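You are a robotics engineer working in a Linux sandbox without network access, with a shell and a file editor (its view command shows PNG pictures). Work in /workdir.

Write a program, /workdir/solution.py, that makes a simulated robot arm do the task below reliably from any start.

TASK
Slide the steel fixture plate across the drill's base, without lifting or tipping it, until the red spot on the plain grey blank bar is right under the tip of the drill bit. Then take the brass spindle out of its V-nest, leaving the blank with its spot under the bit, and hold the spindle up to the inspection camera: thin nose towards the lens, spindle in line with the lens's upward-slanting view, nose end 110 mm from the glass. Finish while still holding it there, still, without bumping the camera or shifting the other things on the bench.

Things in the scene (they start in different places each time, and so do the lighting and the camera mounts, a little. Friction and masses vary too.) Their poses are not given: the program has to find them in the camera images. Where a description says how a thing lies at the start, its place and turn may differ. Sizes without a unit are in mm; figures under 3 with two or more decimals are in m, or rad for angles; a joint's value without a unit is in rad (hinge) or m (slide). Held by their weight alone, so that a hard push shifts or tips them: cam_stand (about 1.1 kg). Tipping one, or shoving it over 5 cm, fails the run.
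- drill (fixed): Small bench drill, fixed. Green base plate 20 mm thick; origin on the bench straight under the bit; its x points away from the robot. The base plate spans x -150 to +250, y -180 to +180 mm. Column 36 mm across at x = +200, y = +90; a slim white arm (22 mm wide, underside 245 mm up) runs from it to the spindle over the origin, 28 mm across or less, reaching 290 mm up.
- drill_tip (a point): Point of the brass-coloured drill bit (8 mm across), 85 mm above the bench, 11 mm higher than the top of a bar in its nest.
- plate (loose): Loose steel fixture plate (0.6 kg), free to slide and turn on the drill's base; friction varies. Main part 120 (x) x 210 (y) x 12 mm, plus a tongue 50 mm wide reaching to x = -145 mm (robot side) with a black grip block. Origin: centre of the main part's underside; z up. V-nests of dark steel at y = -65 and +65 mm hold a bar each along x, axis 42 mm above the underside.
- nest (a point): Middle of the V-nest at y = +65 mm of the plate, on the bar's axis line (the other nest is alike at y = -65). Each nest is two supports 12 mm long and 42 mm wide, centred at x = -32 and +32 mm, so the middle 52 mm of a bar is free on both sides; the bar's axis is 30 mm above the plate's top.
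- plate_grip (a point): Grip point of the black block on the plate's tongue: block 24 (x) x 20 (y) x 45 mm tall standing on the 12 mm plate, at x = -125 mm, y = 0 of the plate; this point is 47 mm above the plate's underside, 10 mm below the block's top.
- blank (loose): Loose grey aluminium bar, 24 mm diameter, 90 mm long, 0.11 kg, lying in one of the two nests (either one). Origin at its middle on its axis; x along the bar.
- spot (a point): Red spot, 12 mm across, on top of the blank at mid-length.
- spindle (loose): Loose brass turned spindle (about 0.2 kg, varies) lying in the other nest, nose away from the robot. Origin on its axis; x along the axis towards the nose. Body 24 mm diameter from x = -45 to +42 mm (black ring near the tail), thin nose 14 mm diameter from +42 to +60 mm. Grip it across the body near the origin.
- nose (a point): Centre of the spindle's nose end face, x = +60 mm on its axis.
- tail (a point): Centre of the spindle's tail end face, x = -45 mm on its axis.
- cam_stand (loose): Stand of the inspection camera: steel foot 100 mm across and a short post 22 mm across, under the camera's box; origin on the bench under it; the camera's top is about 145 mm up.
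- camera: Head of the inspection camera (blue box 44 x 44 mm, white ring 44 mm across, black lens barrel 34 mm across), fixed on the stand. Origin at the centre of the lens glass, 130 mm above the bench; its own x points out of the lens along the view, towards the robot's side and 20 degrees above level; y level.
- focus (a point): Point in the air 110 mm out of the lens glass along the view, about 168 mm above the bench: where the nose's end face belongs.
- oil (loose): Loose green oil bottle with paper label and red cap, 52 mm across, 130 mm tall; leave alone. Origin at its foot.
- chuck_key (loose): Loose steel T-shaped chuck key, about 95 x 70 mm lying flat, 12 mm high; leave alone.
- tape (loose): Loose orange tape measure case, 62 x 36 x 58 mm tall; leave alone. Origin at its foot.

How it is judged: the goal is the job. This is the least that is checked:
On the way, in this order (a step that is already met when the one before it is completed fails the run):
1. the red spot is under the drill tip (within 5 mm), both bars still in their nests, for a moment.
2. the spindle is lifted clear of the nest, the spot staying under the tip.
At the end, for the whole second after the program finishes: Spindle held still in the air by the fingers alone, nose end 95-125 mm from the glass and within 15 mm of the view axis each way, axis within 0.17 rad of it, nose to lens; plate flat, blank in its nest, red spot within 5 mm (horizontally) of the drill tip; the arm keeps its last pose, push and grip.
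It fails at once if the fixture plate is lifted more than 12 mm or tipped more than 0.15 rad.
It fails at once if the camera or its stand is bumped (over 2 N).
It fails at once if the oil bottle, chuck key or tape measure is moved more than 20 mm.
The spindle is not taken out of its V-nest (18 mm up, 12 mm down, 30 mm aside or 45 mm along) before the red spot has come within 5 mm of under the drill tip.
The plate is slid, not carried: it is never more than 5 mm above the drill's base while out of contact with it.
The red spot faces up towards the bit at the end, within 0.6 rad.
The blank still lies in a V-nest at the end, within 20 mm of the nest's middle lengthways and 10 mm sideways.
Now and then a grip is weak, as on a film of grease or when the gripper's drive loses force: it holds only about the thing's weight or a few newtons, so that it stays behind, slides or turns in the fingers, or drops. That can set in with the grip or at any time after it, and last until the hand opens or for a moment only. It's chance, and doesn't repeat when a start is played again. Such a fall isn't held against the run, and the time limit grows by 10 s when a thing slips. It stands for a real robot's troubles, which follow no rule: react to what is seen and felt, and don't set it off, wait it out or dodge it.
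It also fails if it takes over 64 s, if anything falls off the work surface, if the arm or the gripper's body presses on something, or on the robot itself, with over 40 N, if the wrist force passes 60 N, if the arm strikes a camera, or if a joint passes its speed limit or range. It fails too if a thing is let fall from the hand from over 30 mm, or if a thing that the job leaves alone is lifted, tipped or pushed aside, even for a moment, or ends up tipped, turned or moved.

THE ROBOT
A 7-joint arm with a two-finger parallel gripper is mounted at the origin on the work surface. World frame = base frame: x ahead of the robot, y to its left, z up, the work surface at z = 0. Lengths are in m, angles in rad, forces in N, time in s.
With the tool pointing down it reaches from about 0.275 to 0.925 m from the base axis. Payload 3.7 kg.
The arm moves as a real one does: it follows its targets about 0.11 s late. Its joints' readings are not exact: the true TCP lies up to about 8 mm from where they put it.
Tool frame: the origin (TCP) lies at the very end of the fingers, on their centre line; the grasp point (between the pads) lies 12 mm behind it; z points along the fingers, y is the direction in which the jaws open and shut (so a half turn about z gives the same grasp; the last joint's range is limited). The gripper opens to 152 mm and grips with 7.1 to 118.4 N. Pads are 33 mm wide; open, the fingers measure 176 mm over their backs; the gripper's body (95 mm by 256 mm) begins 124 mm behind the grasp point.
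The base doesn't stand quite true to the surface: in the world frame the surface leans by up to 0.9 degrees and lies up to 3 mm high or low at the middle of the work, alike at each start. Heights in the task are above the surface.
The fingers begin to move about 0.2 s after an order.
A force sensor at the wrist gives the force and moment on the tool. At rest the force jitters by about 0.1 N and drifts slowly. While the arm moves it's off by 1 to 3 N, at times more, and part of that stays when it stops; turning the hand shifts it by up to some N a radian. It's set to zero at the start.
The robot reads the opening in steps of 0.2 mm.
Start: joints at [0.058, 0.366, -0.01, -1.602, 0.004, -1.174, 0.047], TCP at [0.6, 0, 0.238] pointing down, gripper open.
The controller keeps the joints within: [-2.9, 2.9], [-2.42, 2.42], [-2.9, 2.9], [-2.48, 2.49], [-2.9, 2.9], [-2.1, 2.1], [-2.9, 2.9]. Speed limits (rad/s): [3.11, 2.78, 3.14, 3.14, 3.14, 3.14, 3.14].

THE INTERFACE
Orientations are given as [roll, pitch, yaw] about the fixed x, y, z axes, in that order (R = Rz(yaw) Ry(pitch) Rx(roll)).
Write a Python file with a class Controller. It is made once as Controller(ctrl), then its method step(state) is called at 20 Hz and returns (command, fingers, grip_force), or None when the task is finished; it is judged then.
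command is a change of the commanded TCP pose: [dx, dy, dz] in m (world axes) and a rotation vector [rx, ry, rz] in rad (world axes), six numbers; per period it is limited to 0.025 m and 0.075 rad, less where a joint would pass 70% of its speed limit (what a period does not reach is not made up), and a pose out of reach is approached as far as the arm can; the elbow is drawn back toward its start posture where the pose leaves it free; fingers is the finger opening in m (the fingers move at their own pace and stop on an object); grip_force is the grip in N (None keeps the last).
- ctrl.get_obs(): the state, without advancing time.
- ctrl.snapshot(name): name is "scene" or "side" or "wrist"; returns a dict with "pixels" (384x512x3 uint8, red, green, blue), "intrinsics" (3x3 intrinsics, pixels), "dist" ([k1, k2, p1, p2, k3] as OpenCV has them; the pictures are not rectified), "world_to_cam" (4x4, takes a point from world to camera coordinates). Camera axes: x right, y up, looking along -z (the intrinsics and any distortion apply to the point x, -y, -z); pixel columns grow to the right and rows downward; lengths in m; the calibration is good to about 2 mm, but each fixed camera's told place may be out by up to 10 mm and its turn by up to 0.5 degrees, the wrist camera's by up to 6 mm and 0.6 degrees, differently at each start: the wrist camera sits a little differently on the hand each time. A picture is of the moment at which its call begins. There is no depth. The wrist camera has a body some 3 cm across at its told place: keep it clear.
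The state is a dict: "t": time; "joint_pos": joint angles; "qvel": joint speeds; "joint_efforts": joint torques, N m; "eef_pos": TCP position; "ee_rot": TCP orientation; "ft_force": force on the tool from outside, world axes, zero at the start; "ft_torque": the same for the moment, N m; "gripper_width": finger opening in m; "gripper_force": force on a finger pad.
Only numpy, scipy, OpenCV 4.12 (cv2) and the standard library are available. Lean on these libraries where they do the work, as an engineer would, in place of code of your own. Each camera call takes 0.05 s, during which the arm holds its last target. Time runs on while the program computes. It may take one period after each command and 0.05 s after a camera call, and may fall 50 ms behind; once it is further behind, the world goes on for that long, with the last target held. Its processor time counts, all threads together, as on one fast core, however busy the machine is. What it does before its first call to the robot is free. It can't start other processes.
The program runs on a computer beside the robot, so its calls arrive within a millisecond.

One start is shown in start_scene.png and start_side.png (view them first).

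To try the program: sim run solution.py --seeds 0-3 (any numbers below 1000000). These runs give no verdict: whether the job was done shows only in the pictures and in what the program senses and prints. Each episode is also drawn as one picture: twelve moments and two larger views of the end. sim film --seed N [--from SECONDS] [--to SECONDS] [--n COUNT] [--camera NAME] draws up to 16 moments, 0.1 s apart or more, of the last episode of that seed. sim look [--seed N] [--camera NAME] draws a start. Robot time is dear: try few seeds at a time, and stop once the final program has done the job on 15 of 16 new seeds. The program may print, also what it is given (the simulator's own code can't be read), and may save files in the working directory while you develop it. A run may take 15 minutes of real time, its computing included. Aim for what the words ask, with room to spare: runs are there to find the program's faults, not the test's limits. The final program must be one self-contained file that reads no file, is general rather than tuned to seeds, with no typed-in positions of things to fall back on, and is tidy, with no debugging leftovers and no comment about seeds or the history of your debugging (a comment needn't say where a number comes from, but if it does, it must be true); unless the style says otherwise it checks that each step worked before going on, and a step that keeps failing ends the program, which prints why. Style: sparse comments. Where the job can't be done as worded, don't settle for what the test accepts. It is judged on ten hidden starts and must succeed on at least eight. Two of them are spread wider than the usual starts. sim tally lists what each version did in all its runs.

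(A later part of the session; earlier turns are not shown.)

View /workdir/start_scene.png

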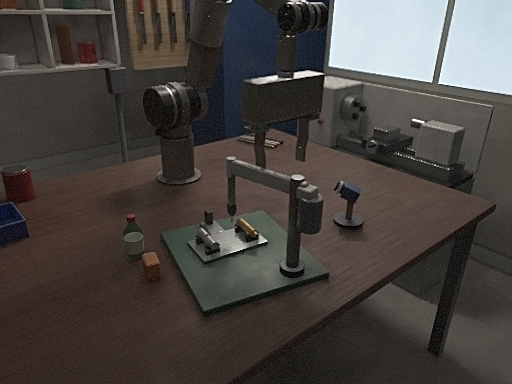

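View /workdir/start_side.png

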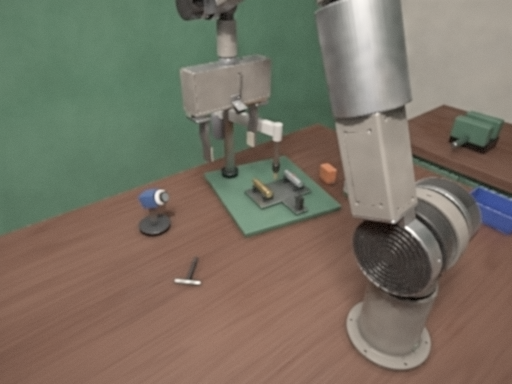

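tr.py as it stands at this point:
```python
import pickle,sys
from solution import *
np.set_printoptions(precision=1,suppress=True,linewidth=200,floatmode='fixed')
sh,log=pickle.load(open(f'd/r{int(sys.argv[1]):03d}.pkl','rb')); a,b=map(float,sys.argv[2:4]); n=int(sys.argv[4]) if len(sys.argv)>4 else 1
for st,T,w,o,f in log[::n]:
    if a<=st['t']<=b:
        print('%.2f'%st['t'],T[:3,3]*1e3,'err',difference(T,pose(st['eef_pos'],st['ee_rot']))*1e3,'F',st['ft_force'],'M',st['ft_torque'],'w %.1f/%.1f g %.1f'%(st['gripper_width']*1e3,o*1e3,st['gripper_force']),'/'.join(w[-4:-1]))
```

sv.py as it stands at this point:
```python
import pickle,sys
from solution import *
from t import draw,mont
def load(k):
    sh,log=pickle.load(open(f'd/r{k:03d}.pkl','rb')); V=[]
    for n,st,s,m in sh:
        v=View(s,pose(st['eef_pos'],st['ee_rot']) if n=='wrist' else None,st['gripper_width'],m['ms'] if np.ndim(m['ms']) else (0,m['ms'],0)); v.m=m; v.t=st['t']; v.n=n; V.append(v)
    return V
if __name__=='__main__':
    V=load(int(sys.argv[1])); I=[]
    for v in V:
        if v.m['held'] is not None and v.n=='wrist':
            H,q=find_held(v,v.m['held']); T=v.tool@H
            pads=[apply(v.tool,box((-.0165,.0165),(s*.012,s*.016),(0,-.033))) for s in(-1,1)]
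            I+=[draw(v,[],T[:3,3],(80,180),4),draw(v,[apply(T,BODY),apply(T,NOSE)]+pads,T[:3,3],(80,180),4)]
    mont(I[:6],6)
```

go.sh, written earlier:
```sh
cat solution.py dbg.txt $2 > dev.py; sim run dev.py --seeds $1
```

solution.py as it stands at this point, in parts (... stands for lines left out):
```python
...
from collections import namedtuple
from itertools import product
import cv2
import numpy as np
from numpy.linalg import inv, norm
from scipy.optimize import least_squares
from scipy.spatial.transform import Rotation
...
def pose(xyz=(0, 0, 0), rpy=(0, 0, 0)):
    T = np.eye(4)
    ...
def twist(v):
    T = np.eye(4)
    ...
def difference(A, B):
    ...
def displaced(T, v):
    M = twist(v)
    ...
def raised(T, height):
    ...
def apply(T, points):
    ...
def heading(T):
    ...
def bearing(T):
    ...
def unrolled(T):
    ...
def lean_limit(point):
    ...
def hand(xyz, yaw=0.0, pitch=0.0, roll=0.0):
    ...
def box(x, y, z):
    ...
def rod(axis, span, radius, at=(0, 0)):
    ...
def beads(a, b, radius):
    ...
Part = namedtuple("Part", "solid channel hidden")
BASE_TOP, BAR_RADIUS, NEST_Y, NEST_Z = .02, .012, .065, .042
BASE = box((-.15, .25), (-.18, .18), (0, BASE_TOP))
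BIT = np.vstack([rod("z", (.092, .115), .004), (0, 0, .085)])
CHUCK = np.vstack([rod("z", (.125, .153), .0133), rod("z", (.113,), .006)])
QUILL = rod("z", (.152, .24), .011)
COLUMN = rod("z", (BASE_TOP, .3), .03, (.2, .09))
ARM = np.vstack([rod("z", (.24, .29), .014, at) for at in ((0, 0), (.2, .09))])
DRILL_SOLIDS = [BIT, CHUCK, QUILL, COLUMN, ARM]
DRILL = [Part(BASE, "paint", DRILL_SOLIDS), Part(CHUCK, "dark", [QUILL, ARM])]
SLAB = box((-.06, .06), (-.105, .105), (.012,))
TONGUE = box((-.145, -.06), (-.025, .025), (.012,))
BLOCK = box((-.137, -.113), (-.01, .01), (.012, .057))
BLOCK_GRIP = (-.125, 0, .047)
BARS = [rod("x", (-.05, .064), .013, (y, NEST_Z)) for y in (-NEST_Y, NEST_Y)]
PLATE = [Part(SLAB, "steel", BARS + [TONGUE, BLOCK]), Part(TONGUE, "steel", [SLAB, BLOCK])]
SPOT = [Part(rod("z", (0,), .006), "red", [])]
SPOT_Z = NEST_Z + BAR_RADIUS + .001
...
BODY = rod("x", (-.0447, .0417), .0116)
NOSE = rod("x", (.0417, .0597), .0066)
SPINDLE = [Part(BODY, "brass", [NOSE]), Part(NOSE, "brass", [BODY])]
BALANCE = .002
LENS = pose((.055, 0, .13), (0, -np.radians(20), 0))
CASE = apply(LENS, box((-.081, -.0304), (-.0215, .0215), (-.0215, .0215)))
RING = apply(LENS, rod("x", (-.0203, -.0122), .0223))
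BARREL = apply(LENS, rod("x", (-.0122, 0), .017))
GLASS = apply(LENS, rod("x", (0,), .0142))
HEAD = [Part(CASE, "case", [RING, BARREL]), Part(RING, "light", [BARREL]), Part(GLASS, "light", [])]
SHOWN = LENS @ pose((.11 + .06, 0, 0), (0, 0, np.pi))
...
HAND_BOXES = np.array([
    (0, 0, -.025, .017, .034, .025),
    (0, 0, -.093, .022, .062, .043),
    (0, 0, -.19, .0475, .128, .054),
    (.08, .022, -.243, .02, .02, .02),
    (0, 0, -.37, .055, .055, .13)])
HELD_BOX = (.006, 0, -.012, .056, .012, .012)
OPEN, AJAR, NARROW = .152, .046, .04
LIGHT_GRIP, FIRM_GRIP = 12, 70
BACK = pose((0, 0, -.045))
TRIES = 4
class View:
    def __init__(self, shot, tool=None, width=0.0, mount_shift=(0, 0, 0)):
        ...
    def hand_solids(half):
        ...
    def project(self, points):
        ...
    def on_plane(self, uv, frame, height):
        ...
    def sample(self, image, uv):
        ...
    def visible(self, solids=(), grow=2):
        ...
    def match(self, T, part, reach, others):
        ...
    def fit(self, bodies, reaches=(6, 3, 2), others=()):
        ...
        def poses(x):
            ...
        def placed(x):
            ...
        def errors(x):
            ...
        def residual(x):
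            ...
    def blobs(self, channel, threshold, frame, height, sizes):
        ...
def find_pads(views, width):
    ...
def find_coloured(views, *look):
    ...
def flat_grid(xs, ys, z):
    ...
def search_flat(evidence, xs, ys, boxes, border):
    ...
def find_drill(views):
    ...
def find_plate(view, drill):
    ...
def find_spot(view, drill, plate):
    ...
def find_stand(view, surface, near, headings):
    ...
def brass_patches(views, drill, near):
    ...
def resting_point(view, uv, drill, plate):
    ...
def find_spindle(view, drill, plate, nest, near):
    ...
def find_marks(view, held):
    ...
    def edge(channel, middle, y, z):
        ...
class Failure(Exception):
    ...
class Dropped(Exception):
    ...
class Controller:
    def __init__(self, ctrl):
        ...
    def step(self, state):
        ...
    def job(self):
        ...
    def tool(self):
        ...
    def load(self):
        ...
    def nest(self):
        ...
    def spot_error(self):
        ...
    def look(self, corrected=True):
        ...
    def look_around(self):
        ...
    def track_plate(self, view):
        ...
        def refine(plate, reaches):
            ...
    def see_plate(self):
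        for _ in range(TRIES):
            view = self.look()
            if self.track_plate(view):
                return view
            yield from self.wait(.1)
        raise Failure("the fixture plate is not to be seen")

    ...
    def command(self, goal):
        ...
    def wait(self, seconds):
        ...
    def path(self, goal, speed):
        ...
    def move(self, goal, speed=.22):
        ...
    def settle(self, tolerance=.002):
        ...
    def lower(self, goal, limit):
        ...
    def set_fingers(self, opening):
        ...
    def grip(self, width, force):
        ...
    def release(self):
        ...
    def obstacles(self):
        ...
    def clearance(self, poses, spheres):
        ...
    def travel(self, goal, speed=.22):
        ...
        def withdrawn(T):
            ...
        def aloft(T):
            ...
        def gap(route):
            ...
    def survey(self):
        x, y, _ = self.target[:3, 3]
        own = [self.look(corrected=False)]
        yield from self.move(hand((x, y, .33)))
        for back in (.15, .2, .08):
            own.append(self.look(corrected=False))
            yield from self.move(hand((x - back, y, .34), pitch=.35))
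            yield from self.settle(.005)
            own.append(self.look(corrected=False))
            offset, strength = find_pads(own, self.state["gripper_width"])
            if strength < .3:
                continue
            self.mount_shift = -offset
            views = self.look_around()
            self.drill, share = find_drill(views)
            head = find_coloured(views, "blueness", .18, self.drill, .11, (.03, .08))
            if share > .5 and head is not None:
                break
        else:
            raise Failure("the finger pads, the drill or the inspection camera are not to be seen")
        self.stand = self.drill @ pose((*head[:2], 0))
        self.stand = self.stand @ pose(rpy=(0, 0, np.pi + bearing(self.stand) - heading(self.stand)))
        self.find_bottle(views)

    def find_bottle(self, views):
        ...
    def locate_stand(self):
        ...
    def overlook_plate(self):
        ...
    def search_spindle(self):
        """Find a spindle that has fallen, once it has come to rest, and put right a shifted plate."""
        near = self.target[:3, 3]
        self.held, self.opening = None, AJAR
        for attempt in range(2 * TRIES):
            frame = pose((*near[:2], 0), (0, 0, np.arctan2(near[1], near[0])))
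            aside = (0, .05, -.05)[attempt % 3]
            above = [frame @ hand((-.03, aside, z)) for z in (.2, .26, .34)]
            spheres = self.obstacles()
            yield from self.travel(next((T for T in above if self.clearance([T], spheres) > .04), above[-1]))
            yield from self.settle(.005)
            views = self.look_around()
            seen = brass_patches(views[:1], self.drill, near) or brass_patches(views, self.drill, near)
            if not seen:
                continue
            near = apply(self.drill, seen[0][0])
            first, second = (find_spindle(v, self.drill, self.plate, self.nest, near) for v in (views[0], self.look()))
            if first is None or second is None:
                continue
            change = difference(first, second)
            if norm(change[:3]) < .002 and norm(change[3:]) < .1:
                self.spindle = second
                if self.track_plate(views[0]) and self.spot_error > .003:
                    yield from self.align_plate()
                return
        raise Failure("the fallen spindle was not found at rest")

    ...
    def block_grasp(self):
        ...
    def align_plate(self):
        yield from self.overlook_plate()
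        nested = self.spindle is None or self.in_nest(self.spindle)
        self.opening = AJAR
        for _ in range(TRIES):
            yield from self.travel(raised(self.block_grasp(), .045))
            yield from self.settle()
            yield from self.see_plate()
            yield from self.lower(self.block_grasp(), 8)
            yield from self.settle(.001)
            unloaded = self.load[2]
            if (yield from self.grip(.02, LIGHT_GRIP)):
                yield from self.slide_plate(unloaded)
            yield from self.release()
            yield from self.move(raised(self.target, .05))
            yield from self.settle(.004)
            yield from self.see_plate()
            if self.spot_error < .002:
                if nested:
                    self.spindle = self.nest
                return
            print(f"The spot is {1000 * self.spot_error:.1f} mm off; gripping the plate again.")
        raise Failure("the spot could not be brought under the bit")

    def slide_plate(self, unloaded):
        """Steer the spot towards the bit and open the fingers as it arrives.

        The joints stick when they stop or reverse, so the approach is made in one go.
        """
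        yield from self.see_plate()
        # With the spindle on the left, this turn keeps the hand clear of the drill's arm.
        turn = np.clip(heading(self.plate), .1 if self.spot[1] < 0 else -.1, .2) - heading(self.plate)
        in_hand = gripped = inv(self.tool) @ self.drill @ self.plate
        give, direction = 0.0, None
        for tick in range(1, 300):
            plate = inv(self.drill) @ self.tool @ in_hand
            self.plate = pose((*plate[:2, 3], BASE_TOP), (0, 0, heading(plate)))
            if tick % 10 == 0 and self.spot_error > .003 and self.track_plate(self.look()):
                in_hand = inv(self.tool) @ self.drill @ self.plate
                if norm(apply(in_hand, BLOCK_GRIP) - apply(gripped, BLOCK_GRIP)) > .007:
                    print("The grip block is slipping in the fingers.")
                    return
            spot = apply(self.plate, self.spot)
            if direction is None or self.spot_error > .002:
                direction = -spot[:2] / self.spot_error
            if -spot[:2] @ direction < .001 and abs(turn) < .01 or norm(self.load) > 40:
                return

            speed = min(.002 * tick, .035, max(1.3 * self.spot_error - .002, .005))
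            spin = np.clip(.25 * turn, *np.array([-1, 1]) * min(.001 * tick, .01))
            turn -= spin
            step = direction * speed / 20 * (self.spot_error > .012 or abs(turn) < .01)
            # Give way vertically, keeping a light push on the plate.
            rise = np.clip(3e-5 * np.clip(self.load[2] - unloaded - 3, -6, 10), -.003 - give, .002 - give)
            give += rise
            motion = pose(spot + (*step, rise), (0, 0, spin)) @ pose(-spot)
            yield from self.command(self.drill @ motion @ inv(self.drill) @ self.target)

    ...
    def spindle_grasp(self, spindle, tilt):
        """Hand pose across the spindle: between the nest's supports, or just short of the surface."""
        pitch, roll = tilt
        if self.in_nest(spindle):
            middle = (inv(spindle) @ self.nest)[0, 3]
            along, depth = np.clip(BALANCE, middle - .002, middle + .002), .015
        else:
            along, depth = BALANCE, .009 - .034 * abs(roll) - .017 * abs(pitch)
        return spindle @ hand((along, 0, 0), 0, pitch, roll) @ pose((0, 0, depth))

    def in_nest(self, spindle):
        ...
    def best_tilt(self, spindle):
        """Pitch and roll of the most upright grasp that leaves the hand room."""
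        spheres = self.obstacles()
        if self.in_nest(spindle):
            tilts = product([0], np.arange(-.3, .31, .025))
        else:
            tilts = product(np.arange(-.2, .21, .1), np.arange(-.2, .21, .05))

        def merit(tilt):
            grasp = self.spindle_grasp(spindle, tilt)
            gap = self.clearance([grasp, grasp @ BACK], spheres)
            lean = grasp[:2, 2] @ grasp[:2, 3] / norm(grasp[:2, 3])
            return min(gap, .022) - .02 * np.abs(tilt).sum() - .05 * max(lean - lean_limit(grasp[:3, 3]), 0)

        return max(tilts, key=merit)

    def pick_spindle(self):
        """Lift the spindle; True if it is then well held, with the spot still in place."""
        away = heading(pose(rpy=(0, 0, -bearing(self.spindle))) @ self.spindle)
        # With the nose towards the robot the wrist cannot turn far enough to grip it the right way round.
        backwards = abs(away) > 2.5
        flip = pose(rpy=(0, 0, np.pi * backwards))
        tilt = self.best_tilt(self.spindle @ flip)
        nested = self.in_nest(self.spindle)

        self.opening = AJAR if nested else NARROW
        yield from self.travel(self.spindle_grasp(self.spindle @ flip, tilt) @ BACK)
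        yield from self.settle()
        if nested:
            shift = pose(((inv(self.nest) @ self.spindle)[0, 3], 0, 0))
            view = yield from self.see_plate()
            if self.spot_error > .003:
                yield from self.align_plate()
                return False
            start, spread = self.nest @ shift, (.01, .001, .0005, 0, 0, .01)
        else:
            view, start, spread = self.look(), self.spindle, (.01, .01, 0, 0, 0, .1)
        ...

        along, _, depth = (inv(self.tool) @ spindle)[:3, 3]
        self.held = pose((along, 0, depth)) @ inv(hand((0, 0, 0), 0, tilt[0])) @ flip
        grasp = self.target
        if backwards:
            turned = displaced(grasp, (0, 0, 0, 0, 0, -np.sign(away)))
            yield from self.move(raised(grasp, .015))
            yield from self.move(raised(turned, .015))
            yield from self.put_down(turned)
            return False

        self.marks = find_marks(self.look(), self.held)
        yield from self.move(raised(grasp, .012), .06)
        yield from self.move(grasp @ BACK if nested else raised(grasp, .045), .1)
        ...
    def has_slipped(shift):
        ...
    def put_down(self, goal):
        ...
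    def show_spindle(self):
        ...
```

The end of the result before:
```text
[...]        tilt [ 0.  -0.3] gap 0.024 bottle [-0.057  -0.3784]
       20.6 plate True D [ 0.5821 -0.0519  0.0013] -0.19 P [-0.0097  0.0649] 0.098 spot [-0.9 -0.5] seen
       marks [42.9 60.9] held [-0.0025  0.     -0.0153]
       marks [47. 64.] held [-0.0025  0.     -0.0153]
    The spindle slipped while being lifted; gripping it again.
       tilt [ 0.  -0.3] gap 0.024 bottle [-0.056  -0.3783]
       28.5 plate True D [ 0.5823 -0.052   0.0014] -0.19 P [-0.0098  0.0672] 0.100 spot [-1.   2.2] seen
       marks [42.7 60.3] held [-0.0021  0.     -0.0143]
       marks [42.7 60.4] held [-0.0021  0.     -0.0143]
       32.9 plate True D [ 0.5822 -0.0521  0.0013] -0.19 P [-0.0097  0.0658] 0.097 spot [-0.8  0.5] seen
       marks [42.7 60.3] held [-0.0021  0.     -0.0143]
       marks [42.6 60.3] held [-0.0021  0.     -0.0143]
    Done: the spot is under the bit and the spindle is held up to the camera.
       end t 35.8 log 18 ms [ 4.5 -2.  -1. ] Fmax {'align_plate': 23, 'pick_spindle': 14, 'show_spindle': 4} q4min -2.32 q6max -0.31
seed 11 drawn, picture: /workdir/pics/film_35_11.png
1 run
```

```bash
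cd /workdir; python3 tr.py 17 12.5 17.6 3 | cut -c1-112;  python3 tr.py 16 37.3 39.6 2 | cut -c1-150; python3 - <<'E'
from sv import *
V=load(17);c=Controller(None)
for v in V:
    if 12<v.t<19 and v.n=='wrist':
        c.drill,c.plate=v.m['drill'],v.m['plate'];c.track_plate(v);H=inv(v.tool)@c.drill@c.plate
        print(round(v.t,1),(apply(c.plate,c.spot)[:2]*1e3).round(1),(c.spot*1e3).round(1),round(heading(c.plate),3),(apply(H,BLOCK_GRIP)*1e3).round(1),round(heading(H),3))
E
```

```text
12.63 [419.2 -99.0  50.9] err [ 0.1  0.2  0.1  0.1 -0.2  0.1] F [-0.2  0.5  3.2] M [ 0.2  0.4 -0.0] w 19.9/0.0 g
12.78 [419.2 -99.0  50.9] err [-0.2 -0.5  0.2 -0.6  0.0 -0.1] F [ 0.8  0.9 -2.9] M [0.4 0.4 0.2] w 19.9/0.0 g 12
12.98 [419.0 -99.3  50.6] err [-0.2 -0.5  0.6 -0.3 -0.2 -2.3] F [ 0.7  0.5 -3.0] M [0.3 0.5 0.2] w 19.9/0.0 g 12
13.13 [ 418.5 -100.4   50.0] err [ 0.3  0.6  1.1 -0.3 -0.2 -1.6] F [ 1.0 -0.3 -3.0] M [0.1 0.4 0.1] w 19.9/0.0 g
13.28 [ 417.6 -102.2   49.5] err [ 1.4  2.6  1.6 -0.5 -0.9  1.1] F [-0.7 -0.9 -3.5] M [ 0.1  1.0 -0.2] w 19.9/0.
13.48 [ 416.2 -104.9   49.0] err [ 2.9  2.4  2.1 -2.3 -3.6  2.5] F [ 0.6  1.1 -2.6] M [0.3 0.5 0.2] w 19.9/0.0 g
13.63 [ 414.4 -108.3   49.9] err [ 4.9  2.7  1.1 -2.9 -5.6  1.8] F [-0.7  5.0 20.5] M [ 1.0 -0.4  0.5] w 20.1/0.
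13.78 [ 411.9 -112.4   50.8] err [ 6.3  3.1 -0.2 -3.8 -5.1  2.2] F [ 2.1  4.5 21.6] M [ 0.9 -1.2  0.5] w 20.1/0.
13.93 [ 409.3 -117.0   51.8] err [ 6.4  3.1 -1.7 -4.6 -2.8  2.4] F [ 2.6  4.8 21.2] M [ 0.8 -1.3  0.6] w 20.5/0.
14.13 [ 407.0 -121.7   52.2] err [ 4.8  3.0 -2.0 -4.6 -1.4  1.3] F [1.8 2.7 3.7] M [ 0.6 -0.3  0.4] w 20.3/0.0 g
14.28 [ 405.1 -126.1   51.9] err [ 3.1  3.3 -1.5 -3.6  0.0  0.5] F [ 1.1  0.4 -2.9] M [0.3 0.3 0.2] w 20.3/0.0 g
14.43 [ 403.8 -129.7   51.4] err [ 1.5  3.1 -0.1 -1.7  0.2 -0.0] F [ 0.6  1.3 -3.3] M [0.3 0.6 0.2] w 20.3/0.0 g
14.63 [ 402.9 -132.4   50.9] err [ 1.1  1.9  0.8 -0.8 -0.8 -0.8] F [ 0.5  0.8 -4.4] M [0.3 0.8 0.2] w 20.3/0.0 g
14.78 [ 402.1 -134.5   50.4] err [ 0.9  2.1  1.0 -0.4 -0.3 -0.1] F [ 0.7  0.4 -4.2] M [0.3 0.7 0.2] w 20.3/0.0 g
14.93 [ 401.5 -136.3   49.9] err [ 0.3  1.9  1.1  0.1  0.5 -0.1] F [ 0.7  0.5 -3.3] M [0.3 0.6 0.2] w 20.3/0.0 g
15.13 [ 401.1 -137.7   49.3] err [-0.3  1.4  1.3  0.7  1.1 -0.3] F [ 0.9  0.9 -3.0] M [0.3 0.5 0.2] w 20.3/0.0 g
15.28 [ 400.7 -138.8   48.8] err [ 0.1  1.4  1.7  0.4 -0.2 -0.1] F [ 0.1  0.9 -3.2] M [0.3 0.7 0.2] w 20.3/0.0 g
15.43 [ 400.4 -139.6   48.4] err [ 0.8  1.0  2.0 -0.1 -2.4 -0.1] F [ 0.1  0.6 -2.8] M [0.3 0.8 0.1] w 20.3/0.0 g
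15.58 [ 400.0 -140.3   48.4] err [ 1.3  0.7  2.0 -0.5 -3.7 -0.1] F [ 0.0  0.7 -3.4] M [0.3 0.8 0.2] w 20.3/0.0 g
15.78 [ 399.6 -140.9   48.5] err [ 1.6  0.5  2.0 -0.7 -4.3  0.1] F [ 0.2  1.1 -2.7] M [0.3 0.7 0.2] w 20.3/0.0 g
15.93 [ 399.1 -141.5   48.5] err [ 1.9  0.5  1.9 -0.9 -4.6  0.2] F [ 0.4  1.2 -0.1] M [0.4 0.5 0.2] w 20.3/0.0 g
16.08 [ 398.6 -142.0   48.5] err [ 2.3  0.3  1.9 -1.1 -4.8  0.4] F [0.5 2.5 4.2] M [0.5 0.3 0.3] w 20.3/0.0 g 12
16.23 [ 398.0 -142.5   49.2] err [ 2.8  0.1  1.1 -1.5 -5.0  0.7] F [-0.9  4.9 21.1] M [ 0.9 -0.3  0.4] w 20.3/0.
16.38 [ 397.4 -142.9   50.1] err [ 3.4  0.3  0.2 -1.7 -5.1  1.7] F [ 0.4  5.0 19.8] M [ 1.0 -0.6  0.5] w 20.3/0.
16.53 [ 396.8 -143.3   51.0] err [ 4.0  0.7 -0.7 -2.0 -5.0  2.9] F [ 0.4  5.0 20.0] M [ 1.1 -0.7  0.5] w 20.3/0.
16.68 [ 396.2 -143.7   51.9] err [ 4.6  1.0 -1.6 -2.2 -4.9  3.9] F [ 0.5  5.0 20.0] M [ 1.1 -0.7  0.4] w 20.3/0.
16.83 [ 395.6 -144.1   52.8] err [ 5.2  1.3 -2.6 -2.4 -4.8  4.8] F [ 0.9  5.0 20.0] M [ 1.1 -0.8  0.4] w 20.3/0.
16.98 [ 394.9 -144.5   53.5] err [ 5.4  1.7 -3.2 -2.3 -4.1  5.5] F [ 3.0 -0.3  5.9] M [ 0.1 -0.5  0.2] w 20.3/0.
17.13 [ 394.9 -144.5   53.5] err [ 2.8  2.2 -2.9  0.0  0.8  5.2] F [ 1.3  0.5 -3.3] M [0.3 0.3 0.1] w 20.1/46.0 
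17.28 [ 394.9 -144.5   53.5] err [ 0.9  1.1 -1.3  0.2  0.7  1.8] F [-0.6  0.4 -0.1] M [0.2 0.4 0.0] w 25.2/46.0 
17.43 [ 394.9 -144.5   53.5] err [ 0.4  0.2  0.0 -0.2 -1.0 -0.6] F [-0.0 -0.4  0.0] M [ 0.2  0.4 -0.0] w 44.5/46
17.58 [ 394.9 -144.5   53.5] err [ 0.2 -0.1  0.4 -0.3 -1.1 -0.8] F [ 0.3 -0.3  0.3] M [ 0.2  0.4 -0.0] w 45.9/46
37.37 [441.3 223.5  32.5] err [ 3.9  1.5  4.8  1.5 -4.7  2.3] F [ 0.5  0.1 -0.7] M [0.1 0.0 0.0] w 40.0/40.0 g 0.0 job/pick_spindle/lower
37.47 [441.3 223.5  31.5] err [ 3.8  2.0  3.4  1.7 -4.2  1.8] F [ 1.2  0.4 -0.3] M [ 0.1 -0.0  0.0] w 40.0/40.0 g 0.0 job/pick_spindle/lower
37.57 [441.3 223.4  29.1] err [ 2.6  1.3  4.6  1.4 -3.4  1.1] F [-0.1  0.3  0.2] M [0.0 0.1 0.0] w 40.0/40.0 g 0.0 job/pick_spindle/lower
37.67 [441.4 223.4  25.4] err [ 1.8  0.8  6.6  1.4 -3.2  0.6] F [ 0.2 -0.2  0.4] M [0.0 0.1 0.0] w 40.0/40.0 g 0.0 job/pick_spindle/lower
37.77 [441.5 223.3  20.6] err [ 1.3  0.6  8.0  1.3 -2.8  0.4] F [ 0.4 -0.1  0.2] M [0.0 0.0 0.0] w 40.0/40.0 g 0.0 job/pick_spindle/lower
37.87 [441.6 223.2  15.2] err [ 0.9  0.4  8.7  1.0 -2.1  0.2] F [-0.3 -0.3  0.9] M [0.0 0.0 0.0] w 40.0/40.0 g 0.0 job/pick_spindle/lower
37.97 [441.7 223.1   9.9] err [ 0.6  0.2  8.6  0.7 -1.5  0.2] F [0.0 0.4 0.1] M [0.0 0.0 0.0] w 40.0/40.0 g 0.0 job/pick_spindle/lower
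38.07 [441.8 223.1   5.1] err [ 0.3  0.0  7.8  0.4 -1.0  0.1] F [-0.6 -0.4 -0.2] M [0.0 0.0 0.0] w 40.0/40.0 g 0.0 job/pick_spindle/lower
38.17 [441.8 223.0   1.4] err [ 0.2 -0.1  6.3  0.3 -0.7  0.0] F [ 0.6 -0.2 -0.5] M [0.0 0.0 0.0] w 40.0/40.0 g 0.0 job/pick_spindle/lower
38.27 [441.9 223.0  -1.0] err [ 0.2 -0.1  4.4  0.2 -0.6  0.0] F [ 0.6 -0.0 -0.5] M [0.0 0.0 0.0] w 40.0/40.0 g 0.0 job/pick_spindle/lower
38.37 [441.9 223.0  -2.1] err [ 0.2 -0.2  2.5  0.2 -0.6 -0.0] F [ 0.3 -0.0 -0.7] M [0.0 0.0 0.0] w 40.0/40.0 g 0.0 job/pick_spindle/lower
38.47 [441.9 223.0  -2.3] err [ 0.3 -0.2  1.1  0.3 -0.8 -0.0] F [ 0.2 -0.3 -0.2] M [0.0 0.0 0.0] w 40.0/40.0 g 0.0 job/pick_spindle/lower
38.57 [441.9 223.0  -2.3] err [ 0.3 -0.2  0.7  0.4 -1.0  0.0] F [ 0.5 -0.3  0.0] M [0.0 0.1 0.0] w 40.0/40.0 g 0.0 job/pick_spindle/lower
38.67 [441.9 223.0  -2.3] err [ 0.2 -0.3  0.7  0.5 -1.0  0.0] F [0.5 0.0 0.1] M [0.0 0.0 0.0] w 40.0/40.0 g 0.0 pick_spindle/settle/wait
38.77 [441.9 223.0  -2.3] err [-0.0 -0.4  0.7  0.4 -0.9  0.0] F [ 0.5 -0.2  0.5] M [0.0 0.1 0.0] w 40.0/40.0 g 0.0 pick_spindle/settle/wait
38.87 [441.9 223.0  -2.3] err [-0.3 -0.5  0.6  0.2 -0.6 -0.0] F [ 0.6 -0.2  0.1] M [0.0 0.0 0.0] w 40.0/40.0 g 0.0 pick_spindle/settle/wait
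38.97 [441.9 223.0  -2.3] err [-0.5 -0.7  0.4  0.0 -0.3 -0.0] F [ 0.7 -0.2  0.2] M [0.0 0.0 0.0] w 40.0/35.0 g 0.0 pick_spindle/grip/wait
39.07 [441.9 223.0  -2.3] err [-0.6 -0.7  0.3  0.0 -0.4 -0.2] F [3.0 1.4 2.7] M [ 0.5 -0.6 -0.1] w 40.0/30.0 g 1.4 pick_spindle/grip/wait
39.17 [441.9 223.0  -2.3] err [-1.0 -0.4  0.3  0.5  0.1 -0.4] F [-0.3  5.1  7.2] M [ 1.7  0.4 -0.1] w 38.4/25.0 g 3.5 pick_spindle/grip/wait
39.27 [441.9 223.0  -2.3] err [-1.8  0.8  0.2  1.7  0.8  0.3] F [-3.7  8.9 11.1] M [ 2.8  1.3 -0.1] w 33.9/20.0 g 5.5 pick_spindle/grip/wait
39.37 [441.9 223.0  -2.3] err [-2.3  1.6  0.2  2.3  1.2  1.6] F [-4.2 10.0 11.2] M [ 2.9  1.4 -0.1] w 29.0/15.0 g 5.8 pick_spindle/grip/wait
39.47 [441.9 223.0  -2.3] err [-2.1  0.5  0.3  1.1  0.7  1.6] F [-0.1  0.4 -1.5] M [ 0.0 -0.0 -0.0] w 24.0/0.0 g 1.0 pick_spindle/grip/wait
39.57 [441.9 223.0  -2.3] err [-1.8 -0.3  0.2  0.6  0.6  0.4] F [-2.4  5.8 23.3] M [1.9 1.0 0.0] w 23.8/0.0 g 15.2 pick_spindle/grip/wait
12.9 [ 6.  44.5] [ 2.  65.5 55. ] -0.043 [  2.4  -0.6 -13.7] 0.001
13.4 [ 6.6 45.2] [ 2.  65.6 55. ] -0.039 [  2.5  -0.7 -13.5] 0.002
13.9 [ 5.7 35.4] [ 1.9 65.4 55. ] -0.009 [  3.3  -1.1 -14.5] -0.031
14.5 [ 0.7 17.5] [ 2.5 65.4 55. ] -0.017 [  2.8  -1.2 -13.5] -0.025
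15.0 [-0.1  8.8] [ 2.6 65.3 55. ] -0.018 [  3.   -1.2 -14. ] -0.025
15.6 [0.9 4.3] [ 2.2 65.  55. ] -0.02 [  3.2  -1.4 -14.6] -0.023
18.4 [-3.4 -0.3] [ 2.  65.2 55. ] -0.015 [-6.  -4.1 38.5] -0.032
18.9 [-3.1 -0.2] [ 2.2 65.5 55. ] -0.017 [-6.2 -1.3 30.8] -0.001
```

```bash
cd /workdir; python3 - <<'E'
s=open('solution.py').read()
def rep(a,b):
    global s
    assert a in s,a
    s=s.replace(a,b)
rep("max(1.3 * self.spot_error - .002, .005)","max(1.5 * self.spot_error, .008)")
rep("if direction is None or self.spot_error > .002:","if direction is None or self.spot_error > .0025:")
rep("@ direction < .001 and","@ direction < .0015 and")
rep("if tick % 10 == 0 and self.spot_error > .003","if tick % 8 == 0 and self.spot_error > .003")
rep("unloaded - 3, -6, 10), -.003 - give","unloaded - 3, -2, 10), -.0015 - give")
rep("BALANCE, .009 - .034","BALANCE, .0075 - .034")
rep("np.arange(-.2, .21, .1), np.arange(-.2, .21, .05))","np.arange(-.1, .11, .1), np.arange(-.15, .16, .05))")
rep("BALANCE, .0075 - .034 * abs(roll) - .017 * abs(pitch)","BALANCE, .0075 - .015 * abs(roll) - .008 * abs(pitch)")
rep("abs(away) > 2.5","abs(away) > 2.2")
rep("yield from self.move(raised(turned, .015))","yield from self.travel(raised(turned, .015))")
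rep('''        self.find_bottle(views)
''','''        self.find_bottle(views)
        yield from self.set_fingers(AJAR)
''')
rep('''        nested = self.spindle is None or self.in_nest(self.spindle)
        self.opening = AJAR
''','''        nested = self.spindle is None or self.in_nest(self.spindle)
''')
rep('''            yield from self.see_plate()
            yield from self.lower(self.block_grasp(), 8)''','''            yield from self.see_plate()
            if self.spot_error < .002:
                break
            yield from self.lower(self.block_grasp(), 8)''')
rep('''                if nested:
                    self.spindle = self.nest
                return
''','''                break
''')
rep('''        raise Failure("the spot could not be brought under the bit")
''','''        else:
            raise Failure("the spot could not be brought under the bit")
        if nested:
            self.spindle = self.nest
''')
rep('''        for _ in range(TRIES):
            yield from self.travel(self.stand @ SHOWN @ inv(self.held), .16)''','''        spheres = self.obstacles()
        for _ in range(TRIES):
            goals = [self.stand @ SHOWN @ pose(rpy=(roll, 0, 0)) @ inv(self.held) for roll in (0, .2, -.2, .4, -.4)]
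            yield from self.travel(max(goals, key=lambda T: min(self.clearance([T], spheres), .025)), .16)''')
open('solution.py','w').write(s)
E
cat > fake.txt <<'E'

_C2=Controller
class Controller(_C2):
    n=0
    def show_spindle(s):
        s.n+=1
        if s.n==1: s.marks=s.marks+(.003,0)
        if s.n==2: s.marks=s.marks+(.003,.003)
        return (yield from super().show_spindle())
E
cat > back.txt <<'E'

_C2=Controller
class Controller(_C2):
    n=0
    def show_spindle(s):
        s.n+=1
        if s.n>1: return (yield from super().show_spindle())
        p=apply(s.drill,(-.18,.27,.012)); b=np.arctan2(p[1],p[0])
        yield from s.travel(hand(p+(0,0,.1),b),.3)
        yield from s.travel(hand(p+(0,0,.03),b+2.6),.35)
        s.opening=.035
        yield from s.wait(.5)
        raise Dropped
E
mk(){ cat > $1 <<E

_C2=Controller
class Controller(_C2):
    n=0
    def tamper(s,r,w):
        if r is not None and (s.n or $2): s.n+=1
        if r is not None and $3<s.n<=$3+$4: return r[0],$5,r[2]
        return r
E
}
mk drop4.txt "'show_spindle' in w" 5 5 .03
sh go.sh 16 fake.txt; sh go.sh 12 back.txt; sh go.sh 17 drop4.txt
```

```text
seed 16: ran (58.73 s, 0.28 s of it while the program computed)
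  peaks (forces smoothed over 0.04 s; joint_speed as a share of its limit): {'wrist_N': 7.57, 'joint_speed': 0.41}
  printed:
       stand [ 0.715   0.3506 -0.0008] -2.862 q 0.99
       stand [ 0.7149  0.3509 -0.0016] -2.862 q 0.98
       10.3 plate True D [ 0.5822 -0.2099  0.0004] -0.06 P [ 0.0039 -0.0268] 0.106 spot [-2.9 38.6] seen
       12.0 plate True D [ 0.5831 -0.2091  0.0001] -0.06 P [ 0.0034 -0.0269] 0.109 spot [-2.8 38.5] seen
       19.3 plate True D [ 0.5828 -0.2098 -0.001 ] -0.06 P [ 0.0064 -0.0647] 0.121 spot [-0.1  0.6] seen
       tilt [0.   0.25] gap 0.022 bottle None
       21.3 plate True D [ 0.581  -0.2082  0.0006] -0.06 P [ 0.0064 -0.066 ] 0.119 spot [-0.4 -0.2] seen
       marks [43.5 61.5] held [-0.0023  0.     -0.0153]
       marks [43.4 61.5] held [-0.0023  0.     -0.0153]
       25.8 plate True D [ 0.5814 -0.2083  0.0006] -0.06 P [ 0.0063 -0.0657] 0.120 spot [-0.7 -0.2] seen
       marks [43.5 61.4] held [-0.0023  0.     -0.0153]
       marks [43.5 61.3] held [-0.0023  0.     -0.0153]
    The spindle has slipped in the fingers; laying it back to grip it again.
       tilt [0.   0.25] gap 0.023 bottle None
       tilt [0.   0.25] gap 0.023 bottle None
       44.6 plate True D [ 0.5816 -0.2082  0.0006] -0.06 P [ 0.006  -0.0659] 0.120 spot [-0.8 -0.2] seen
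       marks [44. 62.] held [-0.0021  0.     -0.0147]
       marks [44.  61.8] held [-0.0021  0.     -0.0147]
       48.9 plate True D [ 0.5818 -0.2082  0.0006] -0.06 P [ 0.0057 -0.0633] 0.121 spot [-1.1  2.5] seen
       marks [44. 62.] held [-0.0021  0.     -0.0147]
       marks [44. 62.] held [-0.0021  0.     -0.0147]
    The spindle has slid a little along its axis; making up for it.
       marks [47. 65.] held [-0.0051  0.     -0.0147]
       marks [47.  64.9] held [-0.0051  0.     -0.0147]
    Done: the spot is under the bit and the spindle is held up to the camera.
       end t 57.2 log 19 ms [3.25 1.25 4.25] Fmax {'align_plate': 6, 'pick_spindle': 8, 'show_spindle': 6} q4min -2.13 q6max -0.46
seed 16 drawn, picture: /workdir/pics/film_36_16.png
1 run
seed 12: stopped at 44.88 s: the force at the wrist passed 60 N (44.88 s, 0.28 s of it while the program computed)
  peaks (forces smoothed over 0.04 s; joint_speed as a share of its limit): {'wrist_N': 61.63, 'joint_speed': 0.45}
  printed:
       stand [ 0.6269  0.3886 -0.0055] -2.925 q 0.92
       stand [ 0.6271  0.3887 -0.0052] -2.930 q 0.97
       10.2 plate True D [ 0.5545 -0.1452 -0.0007] -0.14 P [-0.0089 -0.0152] -0.114 spot [-1.5 50.5] seen
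       11.3 plate True D [ 0.5552 -0.1451 -0.0009] -0.14 P [-0.0089 -0.0153] -0.117 spot [-1.1 50. ] seen
       19.1 plate True D [ 0.5554 -0.1453 -0.0005] -0.14 P [-0.0041 -0.0655] -0.048 spot [0.  0.3] seen
       tilt [0.   0.23] gap 0.018 bottle [-0.0555 -0.279 ]
       21.5 plate True D [ 0.5538 -0.1445  0.0002] -0.14 P [-0.0048 -0.066 ] -0.050 spot [-0.5 -0.5] seen
       marks [43.4 61.4] held [ 0.0007  0.     -0.0157]
       marks [43.4 61.4] held [ 0.0007  0.     -0.0157]
       25.9 plate True D [ 0.5539 -0.1446  0.0002] -0.14 P [-0.0049 -0.0658] -0.048 spot [-0.3 -0.3] seen
    The spindle slipped out of the fingers.
       36.3 plate True D [ 0.5518 -0.1487 -0.0033] -0.14 P [-0.0033 -0.0641] -0.051 spot [1.8 0.9] seen
       tilt [0. 0.] gap 0.140 bottle [-0.0516 -0.2754]
seed 12 drawn, picture: /workdir/pics/film_37_12.png
1 run
seed 17: ran (41.38 s, 0.28 s of it while the program computed)
  peaks (forces smoothed over 0.04 s; joint_speed as a share of its limit): {'wrist_N': 25.84, 'joint_speed': 0.42}
  printed:
       stand [ 0.612   0.3983 -0.006 ] -3.052 q 0.71
       stand [ 0.6113  0.3982 -0.0044] -3.057 q 0.98
       10.7 plate True D [ 0.6264 -0.1787  0.0007] -0.08 P [-0.0149 -0.0065] 0.034 spot [-17.4  58.6] seen
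       11.7 plate True D [ 0.627  -0.1778  0.0005] -0.08 P [-0.0151 -0.0067] 0.035 spot [-17.1  59.1] seen
       19.5 plate True D [ 0.627  -0.1778  0.0005] -0.08 P [ 0.0021 -0.0653] 0.043 spot [0.1 0.6] seen
       tilt [0.   0.25] gap 0.022 bottle [-0.1553 -0.2539]
       21.5 plate True D [ 0.6253 -0.1752 -0.0012] -0.08 P [ 0.0015 -0.0659] 0.037 spot [-0.2  0.1] seen
       marks [42.9 61.4] held [-0.0013  0.     -0.0156]
       marks [42.9 61.2] held [-0.0013  0.     -0.0156]
       26.1 plate True D [ 0.6254 -0.1756 -0.0009] -0.08 P [ 0.0014 -0.0659] 0.040 spot [-0.2 -0.1] seen
    The spindle slipped out of the fingers.
       28.4 plate True D [ 0.6259 -0.179  -0.0005] -0.08 P [ 0.0021 -0.0651] 0.040 spot [0.3 0.8] seen
       tilt [-0.1   0.15] gap 0.015 bottle [-0.1547 -0.2524]
       marks [39.9 58.5] held [-0.0014  0.     -0.0043]
       marks [39.8 58.5] held [-0.0014  0.     -0.0043]
       marks [39.8 58.2] held [-0.0014  0.     -0.0043]
       marks [39.8 58.2] held [-0.0014  0.     -0.0043]
    Done: the spot is under the bit and the spindle is held up to the camera.
       end t 39.9 log 20 ms [-4.    1.75  5.5 ] Fmax {'align_plate': 26, 'pick_spindle': 9, 'show_spindle': 5} q4min -2.15 q6max -0.41
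seed 17 drawn, picture: /workdir/pics/film_38_17.png
1 run
```

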